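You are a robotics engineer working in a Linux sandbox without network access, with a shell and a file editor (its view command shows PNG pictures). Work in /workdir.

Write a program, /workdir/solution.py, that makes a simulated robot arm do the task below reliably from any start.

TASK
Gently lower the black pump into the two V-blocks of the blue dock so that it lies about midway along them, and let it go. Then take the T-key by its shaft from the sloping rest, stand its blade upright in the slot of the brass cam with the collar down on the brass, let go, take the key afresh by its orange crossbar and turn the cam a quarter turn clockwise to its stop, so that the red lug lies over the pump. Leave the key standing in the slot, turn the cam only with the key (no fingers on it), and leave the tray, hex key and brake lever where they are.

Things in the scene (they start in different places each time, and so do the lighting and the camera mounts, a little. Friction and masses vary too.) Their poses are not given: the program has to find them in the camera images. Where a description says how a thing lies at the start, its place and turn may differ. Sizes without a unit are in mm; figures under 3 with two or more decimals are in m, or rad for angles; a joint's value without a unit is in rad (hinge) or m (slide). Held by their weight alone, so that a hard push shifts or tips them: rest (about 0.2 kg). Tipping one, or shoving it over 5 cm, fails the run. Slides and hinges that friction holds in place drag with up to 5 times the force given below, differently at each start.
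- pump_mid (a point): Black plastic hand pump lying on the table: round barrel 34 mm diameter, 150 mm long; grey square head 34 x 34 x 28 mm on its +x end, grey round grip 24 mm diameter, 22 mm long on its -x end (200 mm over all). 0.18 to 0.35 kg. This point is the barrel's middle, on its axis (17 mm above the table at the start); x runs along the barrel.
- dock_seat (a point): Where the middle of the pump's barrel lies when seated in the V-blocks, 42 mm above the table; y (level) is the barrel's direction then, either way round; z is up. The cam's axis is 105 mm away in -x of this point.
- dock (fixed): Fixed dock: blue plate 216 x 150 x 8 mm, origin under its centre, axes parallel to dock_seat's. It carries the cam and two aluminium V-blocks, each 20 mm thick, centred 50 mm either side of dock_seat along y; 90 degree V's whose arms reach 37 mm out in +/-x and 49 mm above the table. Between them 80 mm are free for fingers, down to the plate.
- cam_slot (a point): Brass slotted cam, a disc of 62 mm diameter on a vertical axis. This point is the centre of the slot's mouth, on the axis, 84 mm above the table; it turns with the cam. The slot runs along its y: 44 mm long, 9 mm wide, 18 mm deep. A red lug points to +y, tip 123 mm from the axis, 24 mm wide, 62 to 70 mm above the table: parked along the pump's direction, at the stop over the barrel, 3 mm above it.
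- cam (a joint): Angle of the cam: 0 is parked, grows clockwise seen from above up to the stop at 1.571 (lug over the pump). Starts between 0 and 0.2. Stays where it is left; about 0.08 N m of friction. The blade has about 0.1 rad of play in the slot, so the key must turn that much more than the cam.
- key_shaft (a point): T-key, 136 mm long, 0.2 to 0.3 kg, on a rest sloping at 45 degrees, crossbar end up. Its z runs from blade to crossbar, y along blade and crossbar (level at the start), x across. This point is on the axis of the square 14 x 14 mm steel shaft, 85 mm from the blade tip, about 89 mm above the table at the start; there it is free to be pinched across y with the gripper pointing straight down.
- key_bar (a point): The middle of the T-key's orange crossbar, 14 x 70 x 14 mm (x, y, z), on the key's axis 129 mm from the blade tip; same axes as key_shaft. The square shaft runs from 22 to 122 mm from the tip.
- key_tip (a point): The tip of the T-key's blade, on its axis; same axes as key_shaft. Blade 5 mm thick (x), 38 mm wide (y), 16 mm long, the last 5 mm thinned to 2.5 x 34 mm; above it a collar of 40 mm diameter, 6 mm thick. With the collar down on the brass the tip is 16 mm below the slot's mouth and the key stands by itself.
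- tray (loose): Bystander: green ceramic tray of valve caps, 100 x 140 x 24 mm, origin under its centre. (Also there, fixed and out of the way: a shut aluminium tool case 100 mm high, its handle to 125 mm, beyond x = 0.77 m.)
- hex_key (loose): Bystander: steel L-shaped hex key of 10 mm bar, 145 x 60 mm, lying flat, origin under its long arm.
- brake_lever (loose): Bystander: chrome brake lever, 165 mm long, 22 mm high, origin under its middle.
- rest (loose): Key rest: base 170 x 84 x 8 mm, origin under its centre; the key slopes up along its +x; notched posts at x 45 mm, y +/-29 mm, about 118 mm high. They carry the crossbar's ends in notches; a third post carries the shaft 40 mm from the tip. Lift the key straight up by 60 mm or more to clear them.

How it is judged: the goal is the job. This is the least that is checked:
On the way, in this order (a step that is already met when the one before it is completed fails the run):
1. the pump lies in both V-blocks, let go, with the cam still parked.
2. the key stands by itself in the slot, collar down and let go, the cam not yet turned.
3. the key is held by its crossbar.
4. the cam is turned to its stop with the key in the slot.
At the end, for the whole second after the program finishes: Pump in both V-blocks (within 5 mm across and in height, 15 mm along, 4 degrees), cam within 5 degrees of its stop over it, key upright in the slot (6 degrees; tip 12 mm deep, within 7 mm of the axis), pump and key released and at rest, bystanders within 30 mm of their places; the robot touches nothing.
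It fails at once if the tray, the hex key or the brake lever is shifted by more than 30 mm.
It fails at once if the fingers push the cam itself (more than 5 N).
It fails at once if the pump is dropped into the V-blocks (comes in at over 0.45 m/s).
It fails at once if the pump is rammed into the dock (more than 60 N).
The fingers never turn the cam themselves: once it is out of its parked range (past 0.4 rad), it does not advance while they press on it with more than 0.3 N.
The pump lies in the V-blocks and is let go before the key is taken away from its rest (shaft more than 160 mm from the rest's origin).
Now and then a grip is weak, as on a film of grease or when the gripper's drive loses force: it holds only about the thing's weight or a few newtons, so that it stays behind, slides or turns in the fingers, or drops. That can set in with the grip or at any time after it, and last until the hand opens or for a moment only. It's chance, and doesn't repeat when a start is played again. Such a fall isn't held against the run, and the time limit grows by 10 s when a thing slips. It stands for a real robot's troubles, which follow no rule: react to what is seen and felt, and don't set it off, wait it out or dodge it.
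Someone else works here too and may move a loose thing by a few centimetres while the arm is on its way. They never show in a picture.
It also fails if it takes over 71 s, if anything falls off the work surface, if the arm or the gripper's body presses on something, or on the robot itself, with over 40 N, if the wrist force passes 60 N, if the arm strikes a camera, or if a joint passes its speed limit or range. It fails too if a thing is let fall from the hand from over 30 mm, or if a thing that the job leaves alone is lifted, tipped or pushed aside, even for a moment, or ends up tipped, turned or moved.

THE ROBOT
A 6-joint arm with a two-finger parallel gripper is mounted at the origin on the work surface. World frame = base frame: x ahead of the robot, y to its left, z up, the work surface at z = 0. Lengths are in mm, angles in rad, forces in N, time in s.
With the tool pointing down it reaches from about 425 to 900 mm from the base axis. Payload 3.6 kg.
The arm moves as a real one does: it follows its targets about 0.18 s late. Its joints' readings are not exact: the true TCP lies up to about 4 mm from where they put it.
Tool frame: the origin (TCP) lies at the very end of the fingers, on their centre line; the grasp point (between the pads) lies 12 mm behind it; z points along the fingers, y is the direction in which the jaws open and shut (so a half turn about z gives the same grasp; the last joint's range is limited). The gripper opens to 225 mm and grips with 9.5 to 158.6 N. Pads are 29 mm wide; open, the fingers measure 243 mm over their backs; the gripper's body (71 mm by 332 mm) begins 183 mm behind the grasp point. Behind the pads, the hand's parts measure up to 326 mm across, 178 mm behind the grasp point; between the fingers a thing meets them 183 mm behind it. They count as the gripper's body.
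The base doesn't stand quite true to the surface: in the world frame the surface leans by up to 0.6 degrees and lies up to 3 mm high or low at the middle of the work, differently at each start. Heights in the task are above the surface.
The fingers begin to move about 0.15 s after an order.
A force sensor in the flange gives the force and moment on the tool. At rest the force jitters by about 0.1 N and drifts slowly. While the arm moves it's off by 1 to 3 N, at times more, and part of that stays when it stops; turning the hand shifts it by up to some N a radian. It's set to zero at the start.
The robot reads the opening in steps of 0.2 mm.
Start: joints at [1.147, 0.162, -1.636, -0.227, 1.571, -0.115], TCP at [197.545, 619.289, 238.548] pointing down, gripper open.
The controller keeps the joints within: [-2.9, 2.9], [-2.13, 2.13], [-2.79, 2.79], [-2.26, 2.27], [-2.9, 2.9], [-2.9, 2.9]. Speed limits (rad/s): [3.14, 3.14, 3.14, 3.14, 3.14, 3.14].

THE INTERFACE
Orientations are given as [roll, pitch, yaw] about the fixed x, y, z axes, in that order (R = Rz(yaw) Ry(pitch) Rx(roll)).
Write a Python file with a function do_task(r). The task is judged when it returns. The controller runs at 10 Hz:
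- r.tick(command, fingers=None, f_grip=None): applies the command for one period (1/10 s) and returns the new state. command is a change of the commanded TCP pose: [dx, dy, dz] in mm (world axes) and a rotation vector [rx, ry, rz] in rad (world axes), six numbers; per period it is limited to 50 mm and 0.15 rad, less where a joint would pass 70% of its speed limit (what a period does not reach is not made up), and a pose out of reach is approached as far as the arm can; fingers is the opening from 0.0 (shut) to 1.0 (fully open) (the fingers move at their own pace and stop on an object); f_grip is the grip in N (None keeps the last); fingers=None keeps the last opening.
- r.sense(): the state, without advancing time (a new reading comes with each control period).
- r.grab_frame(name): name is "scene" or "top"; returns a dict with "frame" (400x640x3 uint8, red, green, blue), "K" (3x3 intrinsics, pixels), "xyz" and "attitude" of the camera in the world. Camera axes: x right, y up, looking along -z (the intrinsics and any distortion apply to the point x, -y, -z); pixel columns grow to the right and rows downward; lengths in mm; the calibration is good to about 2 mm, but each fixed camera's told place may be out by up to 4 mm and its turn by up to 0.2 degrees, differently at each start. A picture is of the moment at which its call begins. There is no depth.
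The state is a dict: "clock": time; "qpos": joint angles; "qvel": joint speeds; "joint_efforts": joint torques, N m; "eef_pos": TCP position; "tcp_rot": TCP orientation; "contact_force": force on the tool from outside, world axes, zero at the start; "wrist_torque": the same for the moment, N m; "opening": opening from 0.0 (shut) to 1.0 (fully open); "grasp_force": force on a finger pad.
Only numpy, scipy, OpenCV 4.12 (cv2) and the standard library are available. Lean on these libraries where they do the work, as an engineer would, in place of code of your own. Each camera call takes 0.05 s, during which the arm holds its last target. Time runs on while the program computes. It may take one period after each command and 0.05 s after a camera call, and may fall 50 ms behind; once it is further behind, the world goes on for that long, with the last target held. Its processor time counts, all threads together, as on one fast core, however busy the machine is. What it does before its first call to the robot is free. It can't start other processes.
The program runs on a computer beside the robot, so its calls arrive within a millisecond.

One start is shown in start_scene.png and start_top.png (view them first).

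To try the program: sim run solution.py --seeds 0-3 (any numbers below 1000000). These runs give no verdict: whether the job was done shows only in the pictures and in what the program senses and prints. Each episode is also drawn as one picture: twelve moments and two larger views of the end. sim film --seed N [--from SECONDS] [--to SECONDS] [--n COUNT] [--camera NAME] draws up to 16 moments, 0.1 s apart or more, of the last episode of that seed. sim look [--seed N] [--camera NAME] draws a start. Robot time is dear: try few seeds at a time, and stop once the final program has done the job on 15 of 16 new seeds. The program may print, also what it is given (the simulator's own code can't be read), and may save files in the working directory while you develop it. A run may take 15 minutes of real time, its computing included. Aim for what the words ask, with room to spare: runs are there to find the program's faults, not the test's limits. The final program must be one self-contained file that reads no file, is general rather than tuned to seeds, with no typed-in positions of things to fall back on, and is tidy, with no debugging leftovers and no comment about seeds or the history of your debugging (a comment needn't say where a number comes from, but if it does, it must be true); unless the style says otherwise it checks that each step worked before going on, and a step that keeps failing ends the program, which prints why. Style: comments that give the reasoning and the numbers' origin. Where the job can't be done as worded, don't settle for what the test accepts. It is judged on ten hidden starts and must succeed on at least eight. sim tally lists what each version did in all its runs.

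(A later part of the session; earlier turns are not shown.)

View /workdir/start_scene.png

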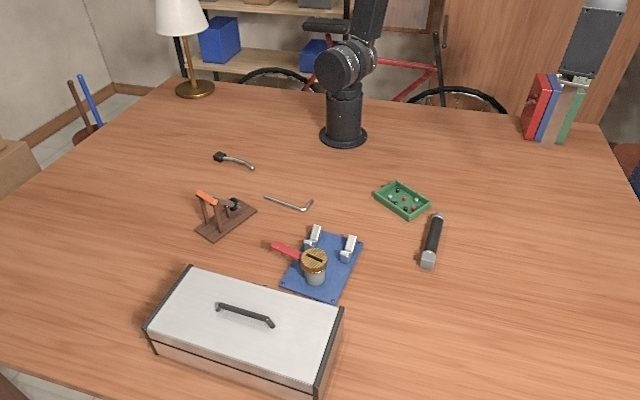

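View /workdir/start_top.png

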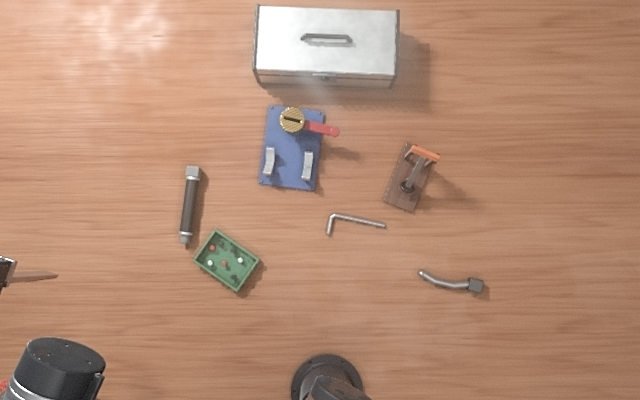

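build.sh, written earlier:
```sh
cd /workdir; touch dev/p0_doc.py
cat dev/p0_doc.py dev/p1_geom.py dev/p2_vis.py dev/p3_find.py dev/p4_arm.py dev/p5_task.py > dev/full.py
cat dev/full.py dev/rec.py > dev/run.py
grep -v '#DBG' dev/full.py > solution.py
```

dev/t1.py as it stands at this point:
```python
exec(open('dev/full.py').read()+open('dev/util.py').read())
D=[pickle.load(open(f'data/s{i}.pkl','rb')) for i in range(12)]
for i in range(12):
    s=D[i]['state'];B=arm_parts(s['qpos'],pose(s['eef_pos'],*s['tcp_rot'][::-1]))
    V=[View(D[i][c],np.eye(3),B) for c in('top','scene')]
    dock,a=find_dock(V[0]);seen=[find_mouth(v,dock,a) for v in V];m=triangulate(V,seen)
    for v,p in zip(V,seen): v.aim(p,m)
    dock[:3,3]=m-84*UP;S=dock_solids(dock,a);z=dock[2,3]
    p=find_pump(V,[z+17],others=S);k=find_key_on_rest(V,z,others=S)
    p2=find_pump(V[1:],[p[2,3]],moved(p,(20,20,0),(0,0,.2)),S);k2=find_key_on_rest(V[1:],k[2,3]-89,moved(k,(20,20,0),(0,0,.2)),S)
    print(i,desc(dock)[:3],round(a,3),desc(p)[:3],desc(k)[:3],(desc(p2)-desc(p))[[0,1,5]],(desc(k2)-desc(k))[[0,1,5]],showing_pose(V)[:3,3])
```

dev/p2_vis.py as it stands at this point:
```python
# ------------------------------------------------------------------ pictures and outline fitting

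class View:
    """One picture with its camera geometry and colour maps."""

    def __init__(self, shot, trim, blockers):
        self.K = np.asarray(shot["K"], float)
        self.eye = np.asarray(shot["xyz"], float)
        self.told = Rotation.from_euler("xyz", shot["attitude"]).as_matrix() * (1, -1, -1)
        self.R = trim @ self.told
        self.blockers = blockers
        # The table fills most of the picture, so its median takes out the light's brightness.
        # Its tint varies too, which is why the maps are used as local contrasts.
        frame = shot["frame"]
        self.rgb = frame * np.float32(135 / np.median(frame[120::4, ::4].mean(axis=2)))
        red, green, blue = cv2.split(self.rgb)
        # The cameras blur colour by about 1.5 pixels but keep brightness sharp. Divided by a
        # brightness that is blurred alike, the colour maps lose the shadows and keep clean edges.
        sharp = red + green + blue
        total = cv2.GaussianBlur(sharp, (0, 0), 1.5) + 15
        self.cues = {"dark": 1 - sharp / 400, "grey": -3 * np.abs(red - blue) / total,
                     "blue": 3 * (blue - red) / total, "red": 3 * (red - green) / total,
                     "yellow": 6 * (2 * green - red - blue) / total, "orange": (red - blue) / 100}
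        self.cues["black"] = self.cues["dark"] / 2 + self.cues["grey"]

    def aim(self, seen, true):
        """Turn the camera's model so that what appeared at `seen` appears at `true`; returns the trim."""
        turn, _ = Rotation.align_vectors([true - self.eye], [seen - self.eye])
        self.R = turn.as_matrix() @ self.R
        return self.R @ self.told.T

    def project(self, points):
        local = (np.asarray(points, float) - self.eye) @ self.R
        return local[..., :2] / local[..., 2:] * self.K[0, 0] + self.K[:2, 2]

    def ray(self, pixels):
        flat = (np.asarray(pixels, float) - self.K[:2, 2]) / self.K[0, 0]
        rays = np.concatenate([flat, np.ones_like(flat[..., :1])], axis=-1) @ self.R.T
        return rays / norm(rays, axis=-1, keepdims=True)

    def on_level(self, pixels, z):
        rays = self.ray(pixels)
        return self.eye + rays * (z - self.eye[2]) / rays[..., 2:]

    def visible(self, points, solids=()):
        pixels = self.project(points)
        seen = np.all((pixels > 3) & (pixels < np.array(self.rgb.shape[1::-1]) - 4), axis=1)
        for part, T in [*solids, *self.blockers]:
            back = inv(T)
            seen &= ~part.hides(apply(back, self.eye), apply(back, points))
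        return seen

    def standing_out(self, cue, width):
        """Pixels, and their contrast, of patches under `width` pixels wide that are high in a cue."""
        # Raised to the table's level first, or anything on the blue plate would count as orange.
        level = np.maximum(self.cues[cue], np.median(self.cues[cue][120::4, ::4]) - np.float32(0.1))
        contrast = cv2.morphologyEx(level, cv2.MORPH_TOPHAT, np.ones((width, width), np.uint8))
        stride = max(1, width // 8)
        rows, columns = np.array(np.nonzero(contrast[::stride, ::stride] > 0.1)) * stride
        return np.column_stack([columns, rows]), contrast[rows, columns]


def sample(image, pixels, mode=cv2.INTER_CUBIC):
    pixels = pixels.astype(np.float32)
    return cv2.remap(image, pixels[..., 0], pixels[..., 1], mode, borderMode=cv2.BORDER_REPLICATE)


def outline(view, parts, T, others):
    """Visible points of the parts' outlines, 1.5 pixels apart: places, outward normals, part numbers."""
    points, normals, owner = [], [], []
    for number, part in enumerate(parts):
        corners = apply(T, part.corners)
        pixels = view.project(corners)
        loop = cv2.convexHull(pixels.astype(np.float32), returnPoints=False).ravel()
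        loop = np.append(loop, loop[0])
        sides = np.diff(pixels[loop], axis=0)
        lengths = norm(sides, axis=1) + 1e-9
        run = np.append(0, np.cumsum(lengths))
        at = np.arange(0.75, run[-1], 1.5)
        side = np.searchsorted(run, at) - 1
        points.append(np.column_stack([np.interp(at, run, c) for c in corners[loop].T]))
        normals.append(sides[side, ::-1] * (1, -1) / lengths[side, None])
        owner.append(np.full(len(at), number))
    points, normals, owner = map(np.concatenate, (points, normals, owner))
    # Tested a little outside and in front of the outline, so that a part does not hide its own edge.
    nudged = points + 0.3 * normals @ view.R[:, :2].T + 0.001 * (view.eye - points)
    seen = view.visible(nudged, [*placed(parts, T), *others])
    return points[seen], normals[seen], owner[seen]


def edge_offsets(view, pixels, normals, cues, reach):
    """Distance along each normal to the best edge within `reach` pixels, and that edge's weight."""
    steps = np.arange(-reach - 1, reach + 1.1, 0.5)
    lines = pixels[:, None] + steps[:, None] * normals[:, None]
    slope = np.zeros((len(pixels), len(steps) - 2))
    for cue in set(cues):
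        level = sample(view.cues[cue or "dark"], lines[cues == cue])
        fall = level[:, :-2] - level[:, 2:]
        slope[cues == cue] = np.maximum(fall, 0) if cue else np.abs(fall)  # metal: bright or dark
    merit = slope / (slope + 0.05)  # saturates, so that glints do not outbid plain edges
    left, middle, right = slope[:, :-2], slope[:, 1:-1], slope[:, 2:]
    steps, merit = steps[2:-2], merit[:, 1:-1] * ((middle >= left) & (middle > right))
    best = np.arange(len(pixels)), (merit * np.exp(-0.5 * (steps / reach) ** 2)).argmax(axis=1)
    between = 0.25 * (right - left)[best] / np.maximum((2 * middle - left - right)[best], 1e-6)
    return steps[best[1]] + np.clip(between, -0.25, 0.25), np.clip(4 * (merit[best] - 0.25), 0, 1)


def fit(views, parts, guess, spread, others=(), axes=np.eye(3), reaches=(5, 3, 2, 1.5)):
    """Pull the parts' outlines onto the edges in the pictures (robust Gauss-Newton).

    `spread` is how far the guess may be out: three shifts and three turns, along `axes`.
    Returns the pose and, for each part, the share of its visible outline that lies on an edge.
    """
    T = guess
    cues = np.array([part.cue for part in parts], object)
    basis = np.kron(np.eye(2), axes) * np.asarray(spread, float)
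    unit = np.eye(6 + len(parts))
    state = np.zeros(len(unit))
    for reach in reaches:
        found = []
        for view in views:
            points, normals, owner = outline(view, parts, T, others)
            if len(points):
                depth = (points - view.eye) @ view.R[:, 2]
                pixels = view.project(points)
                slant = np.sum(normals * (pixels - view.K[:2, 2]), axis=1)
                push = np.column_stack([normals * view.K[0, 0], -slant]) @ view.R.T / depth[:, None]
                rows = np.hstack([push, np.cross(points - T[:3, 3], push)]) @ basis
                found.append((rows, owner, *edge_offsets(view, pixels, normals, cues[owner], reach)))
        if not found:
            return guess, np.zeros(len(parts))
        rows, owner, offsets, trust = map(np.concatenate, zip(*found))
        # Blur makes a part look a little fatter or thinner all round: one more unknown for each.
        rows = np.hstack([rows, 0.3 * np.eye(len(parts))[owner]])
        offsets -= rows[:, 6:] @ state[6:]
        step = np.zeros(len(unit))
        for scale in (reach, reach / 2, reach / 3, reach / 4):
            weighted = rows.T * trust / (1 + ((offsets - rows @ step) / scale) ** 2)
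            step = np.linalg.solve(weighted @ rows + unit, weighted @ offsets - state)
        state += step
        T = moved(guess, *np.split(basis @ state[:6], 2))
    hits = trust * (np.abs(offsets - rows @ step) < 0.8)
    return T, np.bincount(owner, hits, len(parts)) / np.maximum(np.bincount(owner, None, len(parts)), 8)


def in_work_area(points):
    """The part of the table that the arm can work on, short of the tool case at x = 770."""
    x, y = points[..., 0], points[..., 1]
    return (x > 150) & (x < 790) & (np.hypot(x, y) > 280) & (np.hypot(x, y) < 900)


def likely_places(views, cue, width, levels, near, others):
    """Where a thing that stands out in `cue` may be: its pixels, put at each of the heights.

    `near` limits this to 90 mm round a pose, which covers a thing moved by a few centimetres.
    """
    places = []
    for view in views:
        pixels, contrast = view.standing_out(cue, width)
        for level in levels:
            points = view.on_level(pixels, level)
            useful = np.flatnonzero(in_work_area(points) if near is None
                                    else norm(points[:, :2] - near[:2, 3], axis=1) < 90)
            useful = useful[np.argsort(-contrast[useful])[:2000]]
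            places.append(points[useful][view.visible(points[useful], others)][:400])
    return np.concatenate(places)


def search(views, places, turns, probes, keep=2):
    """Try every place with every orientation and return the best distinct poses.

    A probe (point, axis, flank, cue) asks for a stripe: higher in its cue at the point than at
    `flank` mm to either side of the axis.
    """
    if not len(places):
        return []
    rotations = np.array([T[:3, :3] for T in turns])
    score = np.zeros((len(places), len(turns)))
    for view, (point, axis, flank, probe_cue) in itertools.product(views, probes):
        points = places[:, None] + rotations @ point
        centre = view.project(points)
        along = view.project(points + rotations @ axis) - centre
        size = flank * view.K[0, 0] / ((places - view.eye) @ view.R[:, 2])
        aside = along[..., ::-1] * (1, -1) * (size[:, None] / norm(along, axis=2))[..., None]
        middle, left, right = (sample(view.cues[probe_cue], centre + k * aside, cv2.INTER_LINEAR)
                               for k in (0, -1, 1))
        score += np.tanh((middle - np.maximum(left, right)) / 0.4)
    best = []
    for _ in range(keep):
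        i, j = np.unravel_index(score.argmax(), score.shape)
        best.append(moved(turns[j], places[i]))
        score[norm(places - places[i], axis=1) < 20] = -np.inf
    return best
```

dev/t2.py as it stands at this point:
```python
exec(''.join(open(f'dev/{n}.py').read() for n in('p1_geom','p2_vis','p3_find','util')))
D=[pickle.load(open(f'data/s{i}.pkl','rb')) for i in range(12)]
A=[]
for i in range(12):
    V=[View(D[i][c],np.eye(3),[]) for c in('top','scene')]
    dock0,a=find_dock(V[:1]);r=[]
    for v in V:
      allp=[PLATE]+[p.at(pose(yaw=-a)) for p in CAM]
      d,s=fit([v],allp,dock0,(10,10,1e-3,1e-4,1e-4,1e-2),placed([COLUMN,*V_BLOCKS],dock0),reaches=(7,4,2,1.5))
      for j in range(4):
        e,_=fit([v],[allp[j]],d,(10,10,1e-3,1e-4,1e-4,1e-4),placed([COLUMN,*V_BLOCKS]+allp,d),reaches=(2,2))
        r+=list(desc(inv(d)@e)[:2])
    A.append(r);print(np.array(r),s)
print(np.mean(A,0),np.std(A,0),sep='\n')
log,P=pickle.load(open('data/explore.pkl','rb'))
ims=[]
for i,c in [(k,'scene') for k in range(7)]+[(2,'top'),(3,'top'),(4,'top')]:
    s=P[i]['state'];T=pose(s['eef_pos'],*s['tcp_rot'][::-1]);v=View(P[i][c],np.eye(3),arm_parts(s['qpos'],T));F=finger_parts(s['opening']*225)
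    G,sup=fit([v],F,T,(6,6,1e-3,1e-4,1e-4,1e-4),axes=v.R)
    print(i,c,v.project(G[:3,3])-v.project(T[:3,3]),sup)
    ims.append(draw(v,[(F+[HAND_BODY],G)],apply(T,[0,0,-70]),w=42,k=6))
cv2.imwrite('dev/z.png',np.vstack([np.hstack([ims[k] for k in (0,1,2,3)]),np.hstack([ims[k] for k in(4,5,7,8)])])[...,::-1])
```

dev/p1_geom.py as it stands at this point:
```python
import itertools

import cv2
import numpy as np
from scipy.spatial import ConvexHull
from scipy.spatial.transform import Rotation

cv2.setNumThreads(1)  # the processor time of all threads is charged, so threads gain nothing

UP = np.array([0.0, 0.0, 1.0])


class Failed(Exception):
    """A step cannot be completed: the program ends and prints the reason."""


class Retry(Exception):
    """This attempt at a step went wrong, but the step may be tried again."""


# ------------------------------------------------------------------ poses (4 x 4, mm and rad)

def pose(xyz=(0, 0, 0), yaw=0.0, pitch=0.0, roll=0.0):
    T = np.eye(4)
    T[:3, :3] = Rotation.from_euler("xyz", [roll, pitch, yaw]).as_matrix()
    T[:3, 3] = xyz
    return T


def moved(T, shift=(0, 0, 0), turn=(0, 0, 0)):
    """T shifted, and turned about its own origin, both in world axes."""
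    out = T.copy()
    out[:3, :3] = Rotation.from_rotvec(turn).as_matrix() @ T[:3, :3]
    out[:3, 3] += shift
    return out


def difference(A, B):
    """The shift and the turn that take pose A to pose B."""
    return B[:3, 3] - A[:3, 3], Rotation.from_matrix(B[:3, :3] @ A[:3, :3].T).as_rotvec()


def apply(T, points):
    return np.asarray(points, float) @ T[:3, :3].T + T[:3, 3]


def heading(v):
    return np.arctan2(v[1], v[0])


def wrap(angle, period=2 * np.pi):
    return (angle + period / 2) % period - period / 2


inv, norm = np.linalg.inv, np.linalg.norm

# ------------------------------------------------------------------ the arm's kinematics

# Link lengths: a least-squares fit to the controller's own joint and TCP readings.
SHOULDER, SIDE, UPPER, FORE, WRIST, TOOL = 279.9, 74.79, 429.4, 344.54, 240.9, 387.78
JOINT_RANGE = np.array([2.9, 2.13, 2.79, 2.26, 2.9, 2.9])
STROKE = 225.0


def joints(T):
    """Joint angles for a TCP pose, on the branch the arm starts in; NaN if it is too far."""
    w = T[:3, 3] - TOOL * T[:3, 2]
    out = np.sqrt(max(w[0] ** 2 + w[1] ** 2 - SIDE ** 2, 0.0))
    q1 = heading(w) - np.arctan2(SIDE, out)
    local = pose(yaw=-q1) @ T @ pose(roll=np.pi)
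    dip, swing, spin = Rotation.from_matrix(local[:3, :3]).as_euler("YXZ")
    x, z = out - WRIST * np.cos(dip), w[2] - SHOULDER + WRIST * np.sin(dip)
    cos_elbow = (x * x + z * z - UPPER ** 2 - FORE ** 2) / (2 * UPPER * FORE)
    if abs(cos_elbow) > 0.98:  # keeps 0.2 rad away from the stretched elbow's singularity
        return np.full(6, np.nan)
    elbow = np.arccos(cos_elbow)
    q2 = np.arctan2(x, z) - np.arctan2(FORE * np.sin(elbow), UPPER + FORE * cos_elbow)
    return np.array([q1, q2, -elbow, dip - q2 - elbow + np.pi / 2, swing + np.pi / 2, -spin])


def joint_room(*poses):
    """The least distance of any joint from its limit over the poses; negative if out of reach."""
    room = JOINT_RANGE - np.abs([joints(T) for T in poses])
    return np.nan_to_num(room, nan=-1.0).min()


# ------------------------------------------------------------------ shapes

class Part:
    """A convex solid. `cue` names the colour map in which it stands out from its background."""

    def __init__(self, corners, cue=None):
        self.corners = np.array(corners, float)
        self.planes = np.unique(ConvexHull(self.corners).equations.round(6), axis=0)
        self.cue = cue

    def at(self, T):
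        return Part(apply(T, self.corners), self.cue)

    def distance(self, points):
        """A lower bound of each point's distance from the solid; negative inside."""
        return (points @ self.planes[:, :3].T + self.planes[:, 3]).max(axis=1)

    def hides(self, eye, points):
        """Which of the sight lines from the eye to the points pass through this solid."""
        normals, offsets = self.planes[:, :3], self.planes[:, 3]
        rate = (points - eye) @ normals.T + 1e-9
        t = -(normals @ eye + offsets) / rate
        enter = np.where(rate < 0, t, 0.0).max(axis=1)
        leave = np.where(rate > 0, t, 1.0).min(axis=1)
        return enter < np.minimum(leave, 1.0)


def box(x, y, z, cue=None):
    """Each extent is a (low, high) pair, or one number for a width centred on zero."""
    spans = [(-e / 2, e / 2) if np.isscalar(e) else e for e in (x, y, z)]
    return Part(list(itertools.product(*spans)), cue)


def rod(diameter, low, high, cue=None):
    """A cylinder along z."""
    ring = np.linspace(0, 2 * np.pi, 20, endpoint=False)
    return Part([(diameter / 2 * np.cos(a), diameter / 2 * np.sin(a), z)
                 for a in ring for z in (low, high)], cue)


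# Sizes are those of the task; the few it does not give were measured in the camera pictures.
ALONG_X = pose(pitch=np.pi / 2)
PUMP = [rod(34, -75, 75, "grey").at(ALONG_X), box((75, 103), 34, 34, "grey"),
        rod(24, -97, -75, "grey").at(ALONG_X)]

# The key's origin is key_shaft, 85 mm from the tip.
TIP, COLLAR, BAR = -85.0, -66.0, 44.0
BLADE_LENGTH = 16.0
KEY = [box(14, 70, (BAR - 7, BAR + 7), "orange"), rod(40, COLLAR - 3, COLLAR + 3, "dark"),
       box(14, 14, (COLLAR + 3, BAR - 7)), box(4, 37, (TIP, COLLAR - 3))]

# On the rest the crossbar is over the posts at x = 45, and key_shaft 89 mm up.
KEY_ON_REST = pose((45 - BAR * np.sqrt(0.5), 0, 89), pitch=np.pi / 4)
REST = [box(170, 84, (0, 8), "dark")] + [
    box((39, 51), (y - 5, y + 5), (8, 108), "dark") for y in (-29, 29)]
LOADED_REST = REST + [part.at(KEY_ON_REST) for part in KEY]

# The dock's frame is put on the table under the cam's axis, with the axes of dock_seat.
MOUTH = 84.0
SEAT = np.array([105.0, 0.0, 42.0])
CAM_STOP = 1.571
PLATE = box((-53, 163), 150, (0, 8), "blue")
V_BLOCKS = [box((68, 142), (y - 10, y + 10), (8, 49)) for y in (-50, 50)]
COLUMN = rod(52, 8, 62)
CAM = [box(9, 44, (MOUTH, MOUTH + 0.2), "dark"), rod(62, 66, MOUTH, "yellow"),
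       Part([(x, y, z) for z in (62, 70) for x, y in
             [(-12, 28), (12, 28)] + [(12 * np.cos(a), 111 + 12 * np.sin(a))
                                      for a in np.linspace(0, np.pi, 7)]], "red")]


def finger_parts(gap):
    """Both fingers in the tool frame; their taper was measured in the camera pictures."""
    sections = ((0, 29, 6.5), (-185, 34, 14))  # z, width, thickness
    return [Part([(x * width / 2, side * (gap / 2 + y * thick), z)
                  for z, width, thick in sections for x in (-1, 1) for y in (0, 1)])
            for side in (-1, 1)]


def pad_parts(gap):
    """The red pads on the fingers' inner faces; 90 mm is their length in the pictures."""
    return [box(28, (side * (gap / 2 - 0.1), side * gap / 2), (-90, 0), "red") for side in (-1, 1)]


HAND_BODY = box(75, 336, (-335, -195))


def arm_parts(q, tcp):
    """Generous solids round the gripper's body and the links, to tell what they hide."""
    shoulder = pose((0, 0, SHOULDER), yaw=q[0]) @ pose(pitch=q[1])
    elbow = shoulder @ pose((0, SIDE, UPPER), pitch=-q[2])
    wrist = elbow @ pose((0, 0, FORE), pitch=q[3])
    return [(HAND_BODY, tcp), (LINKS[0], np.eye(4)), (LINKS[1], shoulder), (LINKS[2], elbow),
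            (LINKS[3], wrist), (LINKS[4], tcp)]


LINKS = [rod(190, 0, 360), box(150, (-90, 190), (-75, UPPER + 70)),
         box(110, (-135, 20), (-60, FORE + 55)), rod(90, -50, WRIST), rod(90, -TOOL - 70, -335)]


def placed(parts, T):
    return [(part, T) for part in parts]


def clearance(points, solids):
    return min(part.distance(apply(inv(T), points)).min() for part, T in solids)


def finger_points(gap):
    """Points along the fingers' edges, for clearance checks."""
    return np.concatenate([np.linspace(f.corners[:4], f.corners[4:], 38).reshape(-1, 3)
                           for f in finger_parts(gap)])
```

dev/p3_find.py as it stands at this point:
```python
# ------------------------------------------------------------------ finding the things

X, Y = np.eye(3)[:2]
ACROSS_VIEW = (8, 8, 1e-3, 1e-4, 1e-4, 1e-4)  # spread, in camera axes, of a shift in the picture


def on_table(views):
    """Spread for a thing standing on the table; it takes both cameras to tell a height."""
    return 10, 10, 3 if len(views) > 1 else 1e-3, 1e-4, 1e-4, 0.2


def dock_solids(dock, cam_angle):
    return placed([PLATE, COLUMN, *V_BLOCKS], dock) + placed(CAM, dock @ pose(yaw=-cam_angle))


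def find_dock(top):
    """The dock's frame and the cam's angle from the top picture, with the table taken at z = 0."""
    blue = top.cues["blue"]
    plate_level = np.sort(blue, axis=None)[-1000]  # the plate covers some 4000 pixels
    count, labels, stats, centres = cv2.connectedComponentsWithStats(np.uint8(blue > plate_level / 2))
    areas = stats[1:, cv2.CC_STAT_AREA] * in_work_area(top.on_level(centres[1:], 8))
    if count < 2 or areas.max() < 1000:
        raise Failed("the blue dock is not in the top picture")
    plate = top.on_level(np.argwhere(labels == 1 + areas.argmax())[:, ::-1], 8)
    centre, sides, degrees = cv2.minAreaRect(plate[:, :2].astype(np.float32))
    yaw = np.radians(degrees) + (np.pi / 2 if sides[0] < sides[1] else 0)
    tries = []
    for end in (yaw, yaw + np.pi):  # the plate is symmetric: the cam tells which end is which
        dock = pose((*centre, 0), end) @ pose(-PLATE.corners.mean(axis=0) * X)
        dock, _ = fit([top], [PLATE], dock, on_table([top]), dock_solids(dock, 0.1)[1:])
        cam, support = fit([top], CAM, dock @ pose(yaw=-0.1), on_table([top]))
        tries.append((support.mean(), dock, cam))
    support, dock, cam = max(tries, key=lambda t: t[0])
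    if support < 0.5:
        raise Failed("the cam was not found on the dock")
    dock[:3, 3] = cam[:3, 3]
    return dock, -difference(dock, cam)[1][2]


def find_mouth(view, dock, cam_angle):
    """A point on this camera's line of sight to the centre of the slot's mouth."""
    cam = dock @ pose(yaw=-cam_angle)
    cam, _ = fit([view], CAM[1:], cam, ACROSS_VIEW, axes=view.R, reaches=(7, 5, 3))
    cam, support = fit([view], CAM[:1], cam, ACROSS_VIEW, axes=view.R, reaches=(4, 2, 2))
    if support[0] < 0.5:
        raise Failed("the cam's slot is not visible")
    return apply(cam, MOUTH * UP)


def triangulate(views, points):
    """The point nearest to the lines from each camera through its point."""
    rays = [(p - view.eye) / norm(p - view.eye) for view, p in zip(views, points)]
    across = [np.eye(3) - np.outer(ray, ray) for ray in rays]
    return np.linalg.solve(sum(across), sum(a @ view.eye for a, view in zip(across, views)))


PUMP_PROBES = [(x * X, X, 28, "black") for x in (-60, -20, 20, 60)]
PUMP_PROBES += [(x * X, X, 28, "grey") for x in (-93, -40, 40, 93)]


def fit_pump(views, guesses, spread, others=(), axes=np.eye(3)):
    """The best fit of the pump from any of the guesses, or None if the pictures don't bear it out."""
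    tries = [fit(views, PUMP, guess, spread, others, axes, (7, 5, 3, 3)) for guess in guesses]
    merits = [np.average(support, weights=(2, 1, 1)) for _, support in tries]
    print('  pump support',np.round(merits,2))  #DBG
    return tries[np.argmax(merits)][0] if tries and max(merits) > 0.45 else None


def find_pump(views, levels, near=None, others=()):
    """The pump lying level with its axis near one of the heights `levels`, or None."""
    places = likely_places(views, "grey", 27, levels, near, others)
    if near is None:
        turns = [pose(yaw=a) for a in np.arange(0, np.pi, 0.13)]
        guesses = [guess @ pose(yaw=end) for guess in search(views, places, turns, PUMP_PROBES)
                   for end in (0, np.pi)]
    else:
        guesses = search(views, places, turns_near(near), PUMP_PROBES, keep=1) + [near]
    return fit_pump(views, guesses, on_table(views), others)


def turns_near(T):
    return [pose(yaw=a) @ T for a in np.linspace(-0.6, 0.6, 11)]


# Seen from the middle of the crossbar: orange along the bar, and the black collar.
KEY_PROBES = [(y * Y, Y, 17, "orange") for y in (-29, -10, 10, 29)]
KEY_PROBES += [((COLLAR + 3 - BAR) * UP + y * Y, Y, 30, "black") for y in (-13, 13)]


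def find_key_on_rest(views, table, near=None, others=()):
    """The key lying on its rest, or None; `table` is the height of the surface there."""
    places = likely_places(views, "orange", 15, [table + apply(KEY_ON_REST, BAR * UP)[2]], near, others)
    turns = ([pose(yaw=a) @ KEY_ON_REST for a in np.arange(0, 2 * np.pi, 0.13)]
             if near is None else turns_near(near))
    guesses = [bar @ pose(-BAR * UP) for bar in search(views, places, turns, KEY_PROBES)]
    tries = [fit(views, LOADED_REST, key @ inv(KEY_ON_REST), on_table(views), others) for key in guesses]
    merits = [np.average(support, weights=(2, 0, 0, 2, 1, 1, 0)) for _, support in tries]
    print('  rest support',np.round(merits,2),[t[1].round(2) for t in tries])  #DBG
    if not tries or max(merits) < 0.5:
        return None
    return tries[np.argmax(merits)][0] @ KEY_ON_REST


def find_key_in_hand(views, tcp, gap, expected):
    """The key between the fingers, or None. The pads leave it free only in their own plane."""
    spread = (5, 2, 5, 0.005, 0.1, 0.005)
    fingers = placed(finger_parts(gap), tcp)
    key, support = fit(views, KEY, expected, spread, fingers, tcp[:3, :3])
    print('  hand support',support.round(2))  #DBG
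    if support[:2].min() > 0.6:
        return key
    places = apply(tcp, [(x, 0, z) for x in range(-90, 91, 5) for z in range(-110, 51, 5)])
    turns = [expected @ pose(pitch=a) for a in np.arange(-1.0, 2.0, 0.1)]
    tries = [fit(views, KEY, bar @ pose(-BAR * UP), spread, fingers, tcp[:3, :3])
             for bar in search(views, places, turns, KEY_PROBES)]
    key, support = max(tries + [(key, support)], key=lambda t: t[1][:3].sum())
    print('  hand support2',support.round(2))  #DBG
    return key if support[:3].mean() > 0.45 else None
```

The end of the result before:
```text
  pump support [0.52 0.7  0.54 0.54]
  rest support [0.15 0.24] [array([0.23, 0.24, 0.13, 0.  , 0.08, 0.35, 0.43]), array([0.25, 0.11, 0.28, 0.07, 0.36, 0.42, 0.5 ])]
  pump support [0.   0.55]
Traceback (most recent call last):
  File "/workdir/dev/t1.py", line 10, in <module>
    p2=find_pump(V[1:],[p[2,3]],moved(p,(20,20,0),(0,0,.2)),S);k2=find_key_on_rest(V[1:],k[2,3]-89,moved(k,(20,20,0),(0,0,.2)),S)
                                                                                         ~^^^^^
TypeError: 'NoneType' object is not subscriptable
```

```bash
cd /workdir; cat > dev/t2.py <<'E'
exec(open('dev/full.py').read()+open('dev/util.py').read())
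D=pickle.load(open(f'data/s0.pkl','rb'))
s=D['state'];B=arm_parts(s['qpos'],pose(s['eef_pos'],*s['tcp_rot'][::-1]))
V=[View(D[c],np.eye(3),B) for c in('top','scene')]
dock,a=find_dock(V[0]);S=dock_solids(dock,a)
pl=likely_places(V,'orange',15,[128],None,S);print(len(pl),(norm(pl-[588,407,128],axis=1)<8).sum())
turns=[pose(yaw=a) @ KEY_ON_REST for a in np.arange(0, 2 * np.pi, 0.13)]
print([desc(t) for t in search(V,pl,turns,KEY_PROBES)])
E
python3 dev/t2.py
```

```text
800 48
[array([596.1, 415.1, 217. ,   0. ,  45. ,   7.4]), array([621.1, -26.9, 217. ,  -0. ,  45. , -24.8])]
```

```bash
cd /workdir; sed -i 's/best.append(moved(turns\[j\], places\[i\]))/best.append(moved(turns[j], places[i] - turns[j][:3, 3]))/' dev/p2_vis.py; sh dev/build.sh; python3 dev/t1.py | cut -c1-130
```

```text
  pump support [0.52 0.7  0.54 0.54]
  rest support [0.91 0.37] [array([0.89, 0.63, 0.9 , 0.93, 0.87, 0.91, 0.49]), array([0.28, 0.14, 0.48, 0.4 , 0.37, 0.46, 0.73])]
  pump support [0.52 0.55]
  rest support [0.39 0.6 ] [array([0.36, 0.18, 0.5 , 0.37, 0.44, 0.42, 0.23]), array([0.46, 0.32, 0.48, 0.54, 0.83, 0.8 , 0.  ])]
0 [640.3  33.4  11.7] 0.095 [ 548.8 -246.    31. ] [554.1 408.9 104.6] [ 0.1  0.4 -0.6] [-0.6  7.3  8.5] [700. 240. 190.]
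  pump support [0.53 0.85 0.49 0.68]
  rest support [0.79 0.48] [array([0.83, 0.91, 0.28, 0.78, 0.7 , 0.79, 0.87]), array([0.37, 0.53, 0.27, 0.42, 0.67, 0.6 , 0.61])]
  pump support [0.85 0.84]
  rest support [0.78 0.41] [array([0.85, 0.9 , 0.26, 0.92, 0.48, 0.66, 0.21]), array([0.32, 0.38, 0.19, 0.33, 0.62, 0.56, 0.46])]
1 [704.7 -21.   -7.1] 0.066 [ 631.2 -268.9   12. ] [647.6 193.9  83. ] [-0.2  0.5 -0.2] [ 0.4  0.2 -1.2] [540. 200. 190.]
  pump support [0.73 0.46 0.46 0.51]
  rest support [0.82 0.52] [array([0.81, 0.61, 0.47, 0.8 , 0.81, 0.92, 0.63]), array([0.47, 0.43, 0.53, 0.53, 0.52, 0.57, 0.34])]
  pump support [0.71 0.76]
  rest support [0.85 0.6 ] [array([0.88, 0.78, 0.58, 0.76, 0.85, 0.96, 0.5 ]), array([0.49, 0.42, 0.55, 0.56, 0.68, 0.79, 0.25])]
2 [632.8  15.2   1.5] 0.126 [ 669.2 -261.4   18.2] [562.6 227.8  93. ] [-0.2  0.8  0.8] [ 0.9 -0.2  0.9] [540. 360. 190.]
  pump support [0.71 0.42 0.68 0.44]
  rest support [0.82 0.39] [array([0.74, 0.65, 0.34, 0.88, 0.78, 0.9 , 0.64]), array([0.29, 0.22, 0.57, 0.47, 0.35, 0.49, 0.31])]
  pump support [0.39 0.45]
  rest support [0.39 0.74] [array([0.37, 0.22, 0.75, 0.37, 0.25, 0.61, 0.09]), array([0.74, 0.36, 0.65, 0.68, 0.74, 0.84, 0.36])]
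Traceback (most recent call last):
  File "/workdir/dev/t1.py", line 11, in <module>
    print(i,desc(dock)[:3],round(a,3),desc(p)[:3],desc(k)[:3],(desc(p2)-desc(p))[[0,1,5]],(desc(k2)-desc(k))[[0,1,5]],showing_pose(V)[:3,3])
                                                               ~~~~~~~~^~~~~~~~
TypeError: unsupported operand type(s) for -: 'NoneType' and 'float'
```

```bash
cd /workdir; cat > dev/t2.py <<'E'
exec(open('solution.py').read()+open('dev/util.py').read())
rows=[]
for i in (0,3,9):
    D=pickle.load(open(f'data/s{i}.pkl','rb'))
    V=[View(D[c],np.eye(3),[]) for c in('top','scene')]
    dock,a=find_dock(V[0]);seen=[find_mouth(v,dock,a) for v in V];m=triangulate(V,seen)
    for v,p in zip(V,seen): v.aim(p,m)
    dock[:3,3]=m-84*UP;S=dock_solids(dock,a);z=dock[2,3]
    p=find_pump(V,[z+17],others=S);k=find_key_on_rest(V,z,others=S)
    row=[draw(V[1],[(LOADED_REST,k@inv(KEY_ON_REST))],k[:3,3]-[0,0,40],w=42,k=6),draw(V[1],[(PUMP,p)],p[:3,3],w=42,k=6)]
    for v in V[::-1]:
        v.rgb=cv2.merge([(v.cues['grey']+.8)*320]*3); row.append(draw(v,[(PUMP,p)],p[:3,3],w=42,k=6))
    rows.append(np.hstack(row))
cv2.imwrite('dev/z.png',np.vstack(rows)[...,::-1])
E
python3 dev/t2.py
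```

View /workdir/dev/z.png

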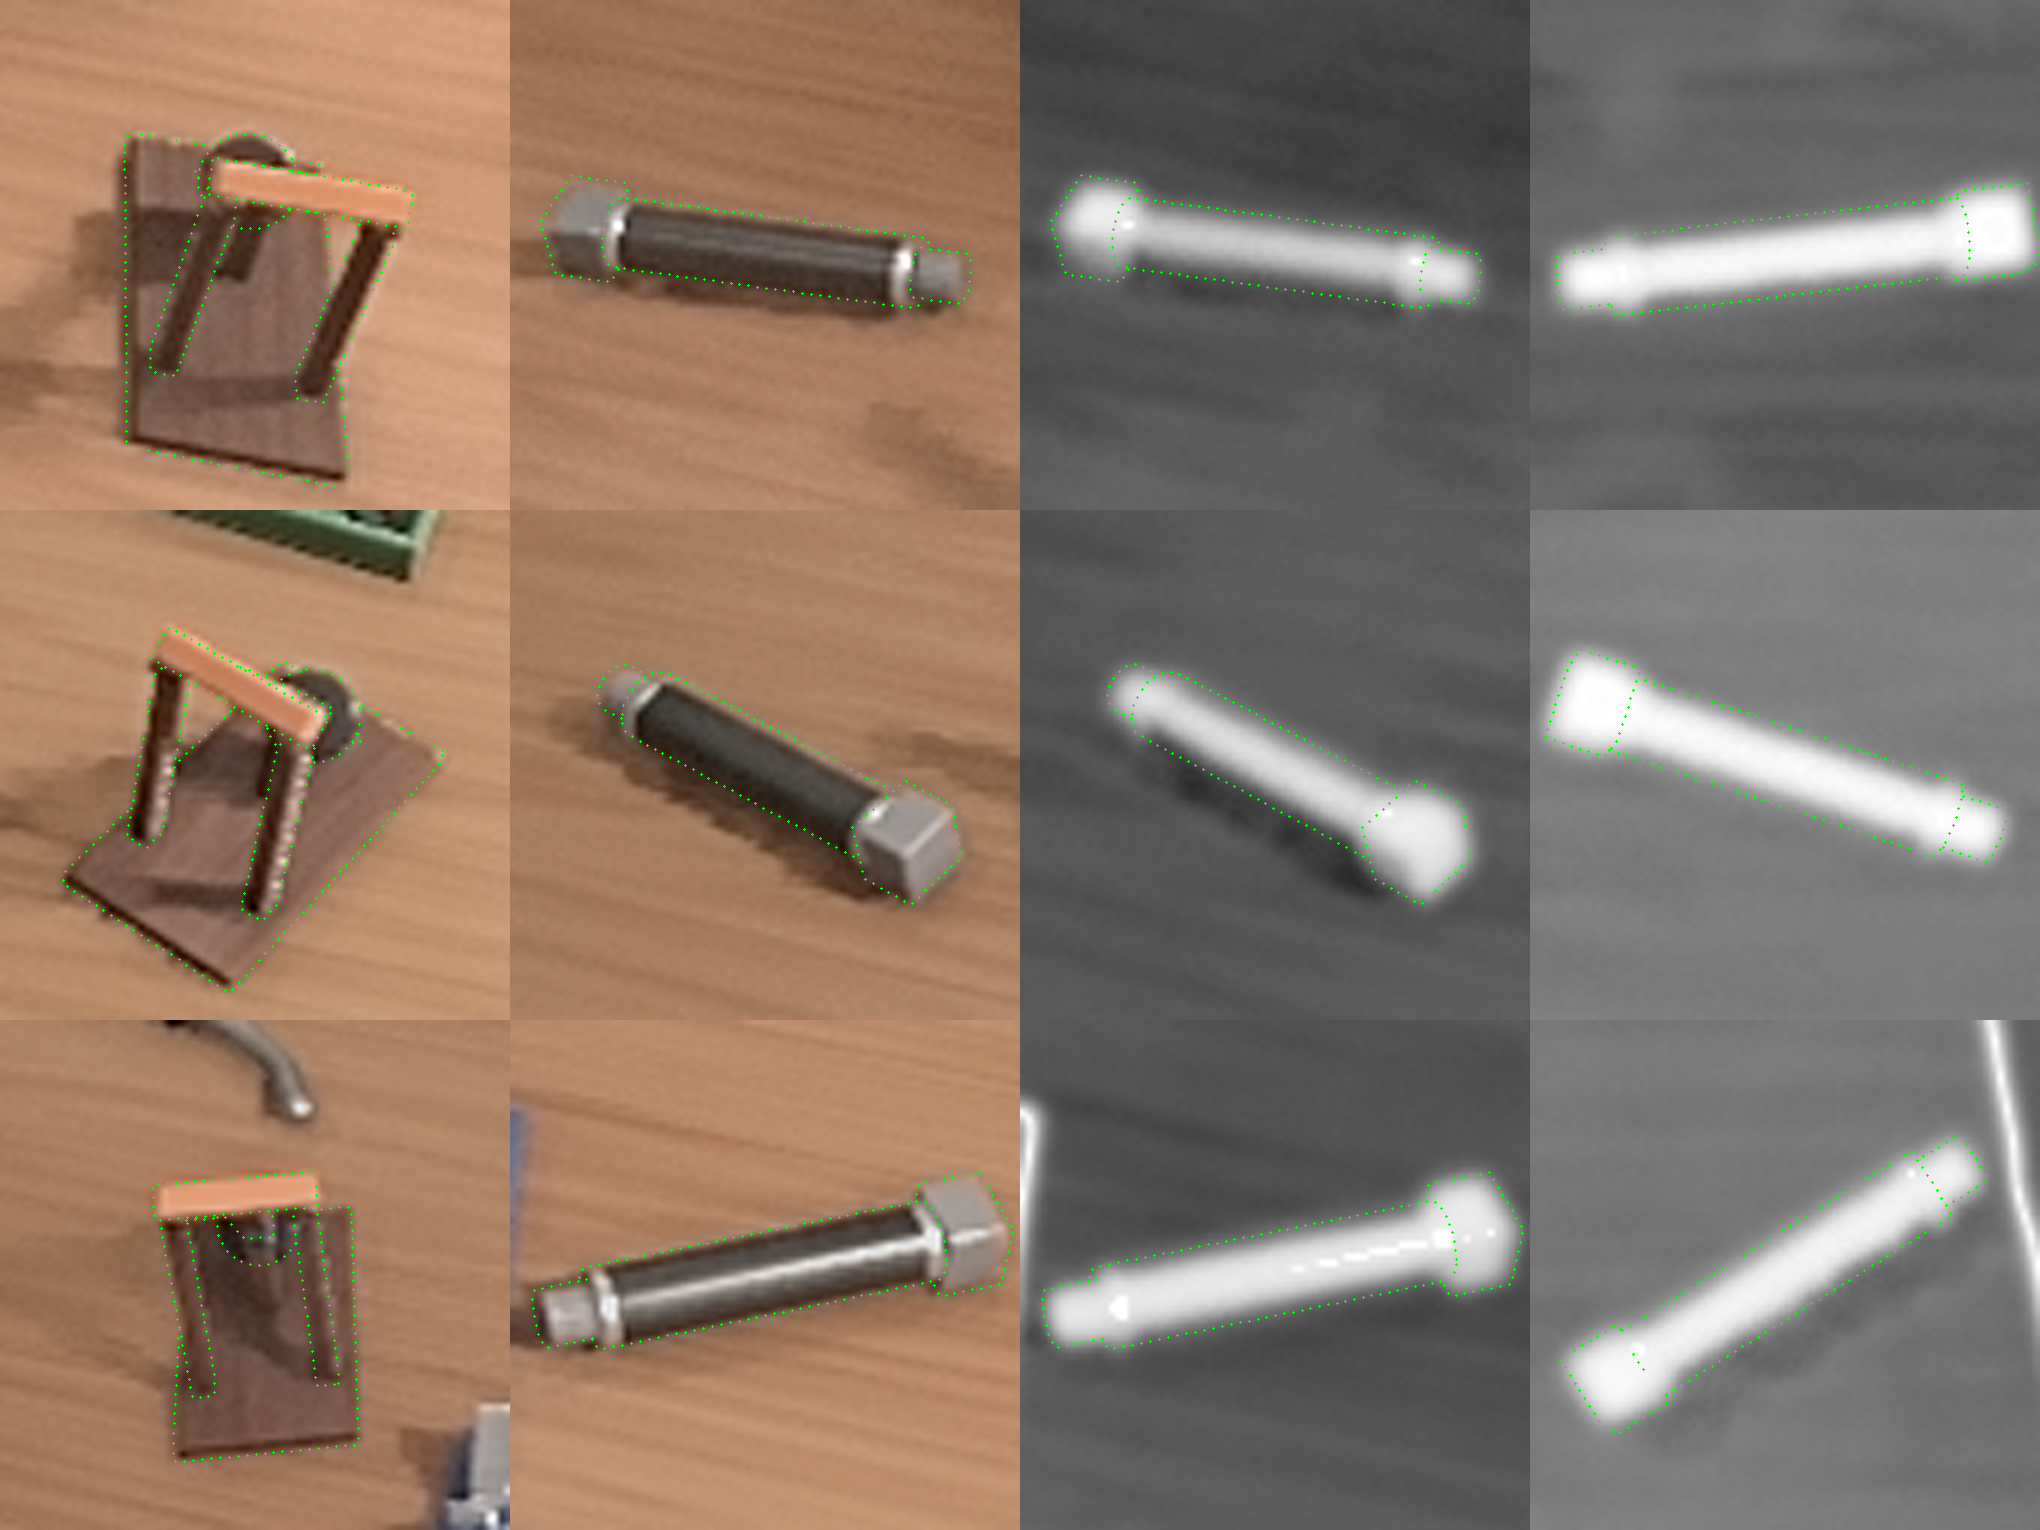

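```bash
cd /workdir; python3 - <<'E'
s=open('dev/p1_geom.py').read()
s=s.replace('''PUMP = [rod(34, -75, 75, "grey").at(ALONG_X), box''','''PUMP = [rod(34, -69, 69, "black").at(ALONG_X),  # bright rings take the last 6 mm of either end
        box''').replace('''34, 34, "grey"),
        rod(24''','''34, 34, "grey"), rod(24''')
open('dev/p1_geom.py','w').write(s)
s=open('dev/p2_vis.py').read()
s=s.replace("rows @ step) < 0.8)","rows @ step) < max(0.8, 0.4 * reach))")
open('dev/p2_vis.py','w').write(s)
s=open('dev/p3_find.py').read()
s=s.replace('''    guesses = [bar @ pose(-BAR * UP) for bar in search(views, places, turns, KEY_PROBES)]
    tries = [fit(views, LOADED_REST, key @ inv(KEY_ON_REST), on_table(views), others) for key in guesses]
''','''    # The short crossbar tells its heading only roughly, so the fit starts from three.
    guesses = [moved(bar, turn=a * UP) @ inv(BAR_ON_REST)
               for bar in search(views, places, turns, REST_PROBES, keep=1) for a in (-0.15, 0, 0.15)]
    tries = [fit(views, LOADED_REST, rest, on_table(views), others, reaches=(5, 4, 3, 2, 1.5))
             for rest in guesses]
''').replace('''

def find_key_on_rest''','''BAR_ON_REST = KEY_ON_REST @ pose(BAR * UP)
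REST_PROBES = KEY_PROBES + [(apply(inv(BAR_ON_REST), (45, y, z)), BAR_ON_REST[2, :3], 13, "dark")
                            for y in (-29, 29) for z in (40, 80)]  # the two tall posts


def find_key_on_rest''').replace("apply(KEY_ON_REST, BAR * UP)[2]","BAR_ON_REST[2, 3]").replace(",[t[1].round(2) for t in tries]","")
open('dev/p3_find.py','w').write(s)
E
sh dev/build.sh; python3 dev/t1.py | sed 's/ support//' | paste - - - - - | cut -c1-260;  sim run dev/run.py --seeds 2
```

```text
  pump [0.62 0.87 0.57 0.54]	  rest [0.91 0.91 0.64]	  pump [0.81 0.71]	  rest [0.9  0.91 0.9 ]	0 [640.3  33.4  11.7] 0.095 [ 548.9 -246.4   29.2] [554.1 408.9 104.6] [-0.3  1.6  0.3] [-0.2  0.2 -0.1] [700. 240. 190.]
  pump [0.63 0.9  0.56 0.55]	  rest [0.8 0.8 0.8]	  pump [0.92 0.9 ]	  rest [0.52 0.88 0.85]	1 [704.7 -21.   -7.1] 0.066 [ 631.  -269.8   10.9] [647.7 193.8  83. ] [-0.2  0.9 -0.2] [0.1 0.2 0.2] [540. 200. 190.]
  pump [0.9  0.61 0.53 0.57]	  rest [0.84 0.82 0.83]	  pump [0.87 0.43]	  rest [0.84 0.84 0.83]	2 [632.8  15.2   1.5] 0.126 [ 669.4 -260.3   17.5] [562.7 227.7  93.1] [-0.1  0.9  0.7] [ 0.8 -0.2  0.9] [540. 360. 190.]
  pump [0.89 0.52 0.88 0.59]	  rest [0.8 0.8 0.8]	  pump [0.9  0.82]	  rest [0.82 0.8  0.8 ]	3 [566.1  -9.6  -3. ] 0.129 [ 609.7 -265.4   14.9] [565.4 263.7  86.5] [-0.2  0.2  0. ] [-0.5 -0.6 -1.6] [660. 360. 190.]
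  pump [0.63 0.82 0.58 0.67]	  rest [0.87 0.87 0.86]	  pump [0.79 0.73]	  rest [0.92 0.93 0.92]	4 [657.1 -46.    0.7] 0.173 [ 615.1 -234.6   18.7] [534.7 411.1  93.2] [-0.6 -2.6 -0.3] [-0.4  0.6  0. ] [700. 200. 190.]
  pump [0.56 0.87 0.56 0.49]	  rest [0.89 0.88 0.89]	  pump [0.89 0.46]	  rest [0.91 0.92 0.92]	5 [663.6 -40.6  -2.5] 0.105 [519.2 391.8  21.6] [ 493.9 -232.7   85.5] [-0.1  0.   0.8] [ 0.  -0.4  0.3] [700. 160. 190.]
  pump [0.64 0.82 0.5  0.57]	  rest [0.76 0.76 0.77]	  pump [0.8  0.51]	  rest [0.76 0.77 0.77]	6 [541.3 -83.8  -1.8] 0.041 [532.9 376.2  17.1] [ 558.9 -305.8   86.7] [-1.9 -2.1 -0.7] [ 0.3 -0.2 -0.1] [700. 200. 190.]
  pump [0.88 0.66 0.87 0.66]	  rest [0.52 0.5  0.38]	  pump [0.89 0.94]	  rest [0.5  0.54 0.4 ]	7 [651.  119.4   2.5] 0.142 [ 544.1 -197.    19.8] [587.8 343.8  93.5] [-0.3 -0.6  0.1] [-1.4  4.   4.9] [700. 200. 190.]
  pump [0.55 0.8  0.55 0.54]	  rest [0.86 0.86 0.55]	  pump [0.81 0.48]	  rest [0.84 0.87 0.83]	8 [590.2  45.5  -4.7] 0.121 [591.5 409.5  10.2] [ 574.2 -300.4   86. ] [-1.3 -1.7 -0.1] [ 0.2  0.2 -0.2] [700. 360. 190.]
  pump [0.52 0.61 0.87 0.57]	  rest [0.82 0.82 0.83]	  pump [0.86 0.47]	  rest [0.89 0.88 0.9 ]	9 [693.3  13.5   2.5] 0.145 [599.  184.4  21.5] [ 515.1 -200.8   92.2] [ 0.5 -0.9  0.3] [-0.1 -0.3 -0.4] [540. 200. 190.]
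  pump [0.88 0.6  0.53 0.56]	  rest [0.81 0.79 0.79]	  pump [0.95 0.91]	  rest [0.85 0.86 0.84]	10 [641.3  -8.3  -3.2] 0.141 [ 548.9 -328.7   16.7] [501.8 392.6  89.8] [ 0.5 -1.1  0.5] [ 0.3 -0.3  0.5] [660. 160. 190.]
  pump [0.58 0.85 0.55 0.52]	  rest [0.84 0.84 0.55]	  pump [0.93 0.5 ]	  rest [0.9  0.9  0.89]	11 [ 578.4 -132.4   -4.1] 0.093 [480.7 231.5  13.1] [ 435.  -390.5   86.1] [-0.9  1.2  0. ] [ 0.2  0.3 -0.7] [700. 360. 190.]
seed 2: ran (46.93 s, 0.17 s of it while the program computed)
  peaks (forces smoothed over 0.04 s; joint_speed as a share of its limit): {'wrist_N': 18.84, 'joint_speed': 0.44}; upsets: ['pump was moved 19 mm at 4.9 s']
  printed:
    top [ 8.7 -1.1  1. ] [0.43 0.   0.84 0.59]
    scene [-0.5  0.6  0.3] [0.   0.63 0.43 0.77]
    top [-0.04  0.01]
    scene [-0.05 -0.  ]
      pump support [0.9  0.61 0.54 0.59]
      rest support [0.85 0.85 0.84]
    [626.   14.5  -6.2  -0.   -0.  166. ] 0.1261392325968755 [ 663.2 -263.1    9.4   -0.    -0.   105.7] [554.8 228.5  84.1  -0.   45.  -39.2] 2.9
      pump support [0.88 0.88]
    pump again [-11.8 -13.9   0.    0.    0.    0.7]
      pump support [0.88 0.88]
    pump again [ 0.  -0.1 -0.  -0.   0.  -0.1]
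      pump support [0.63]
    in hand [   0.3    0.3   -9.4 -180.     0.1 -180. ] [   2.4    0.9   -9.7 -180.    -0.2 -180. ]
    touch [ 2.06 -0.25  3.65] [ 0.4 -0.7  0.7 -0.1  0.  -0. ] 15.025
    touch [ 9.14 -0.74  7.93] [ 0.4 -0.7  0.7 -0.1  0.  -0. ] 15.425
    touch [10.98 -1.4   7.45] [ 0.4 -0.6  0.7  0.1  0.1 -0. ] 15.825
    touch [ 8.77 -1.25  5.5 ] [ 0.4 -0.6  0.8  0.3  0.1 -0. ] 16.225
    touch [ 4.48 -0.48  2.78] [ 0.3 -0.4  1.2  0.5  0.2 -0. ] 16.625
    touch [-13.97   3.33  14.73] [ 0.5 -7.9  7.2 -0.2  0.   0. ] 17.825
      rest support [0.79 0.78 0.76]
    key again 34.0 [554.8 228.5  84.1  -0.   45.  -39.2] [555.1 228.8  84.1  -0.   45.  -38.9]
      hand support [0.88 0.77 0.91 0.78]
    key in hand [-3.5 -0.7  2.9  0.1  0.5  0. ] tip [ -4.3  -0.5 -82.1]
    touch [-1.2   0.29  5.11] [ 0.4  0.3  2.6 -0.  -0.1 -0. ] 33.725
    standing [ 0.7 -0.1  1.5  0.4  0.1 -0.4] [0.92 0.82 0.85 0.  ]
    left 1.5374129244498174 39.925
    left -0.06618602980373134 [-0.26  1.61 -4.8   1.38 -0.97  0.96] 44.025
    cam [ -0.1   0.   -0.   -0.   -0.  -89.9] [0.44]
    log 65dcec
seed 2 drawn, picture: /workdir/pics/film_15_2.png
1 run
```

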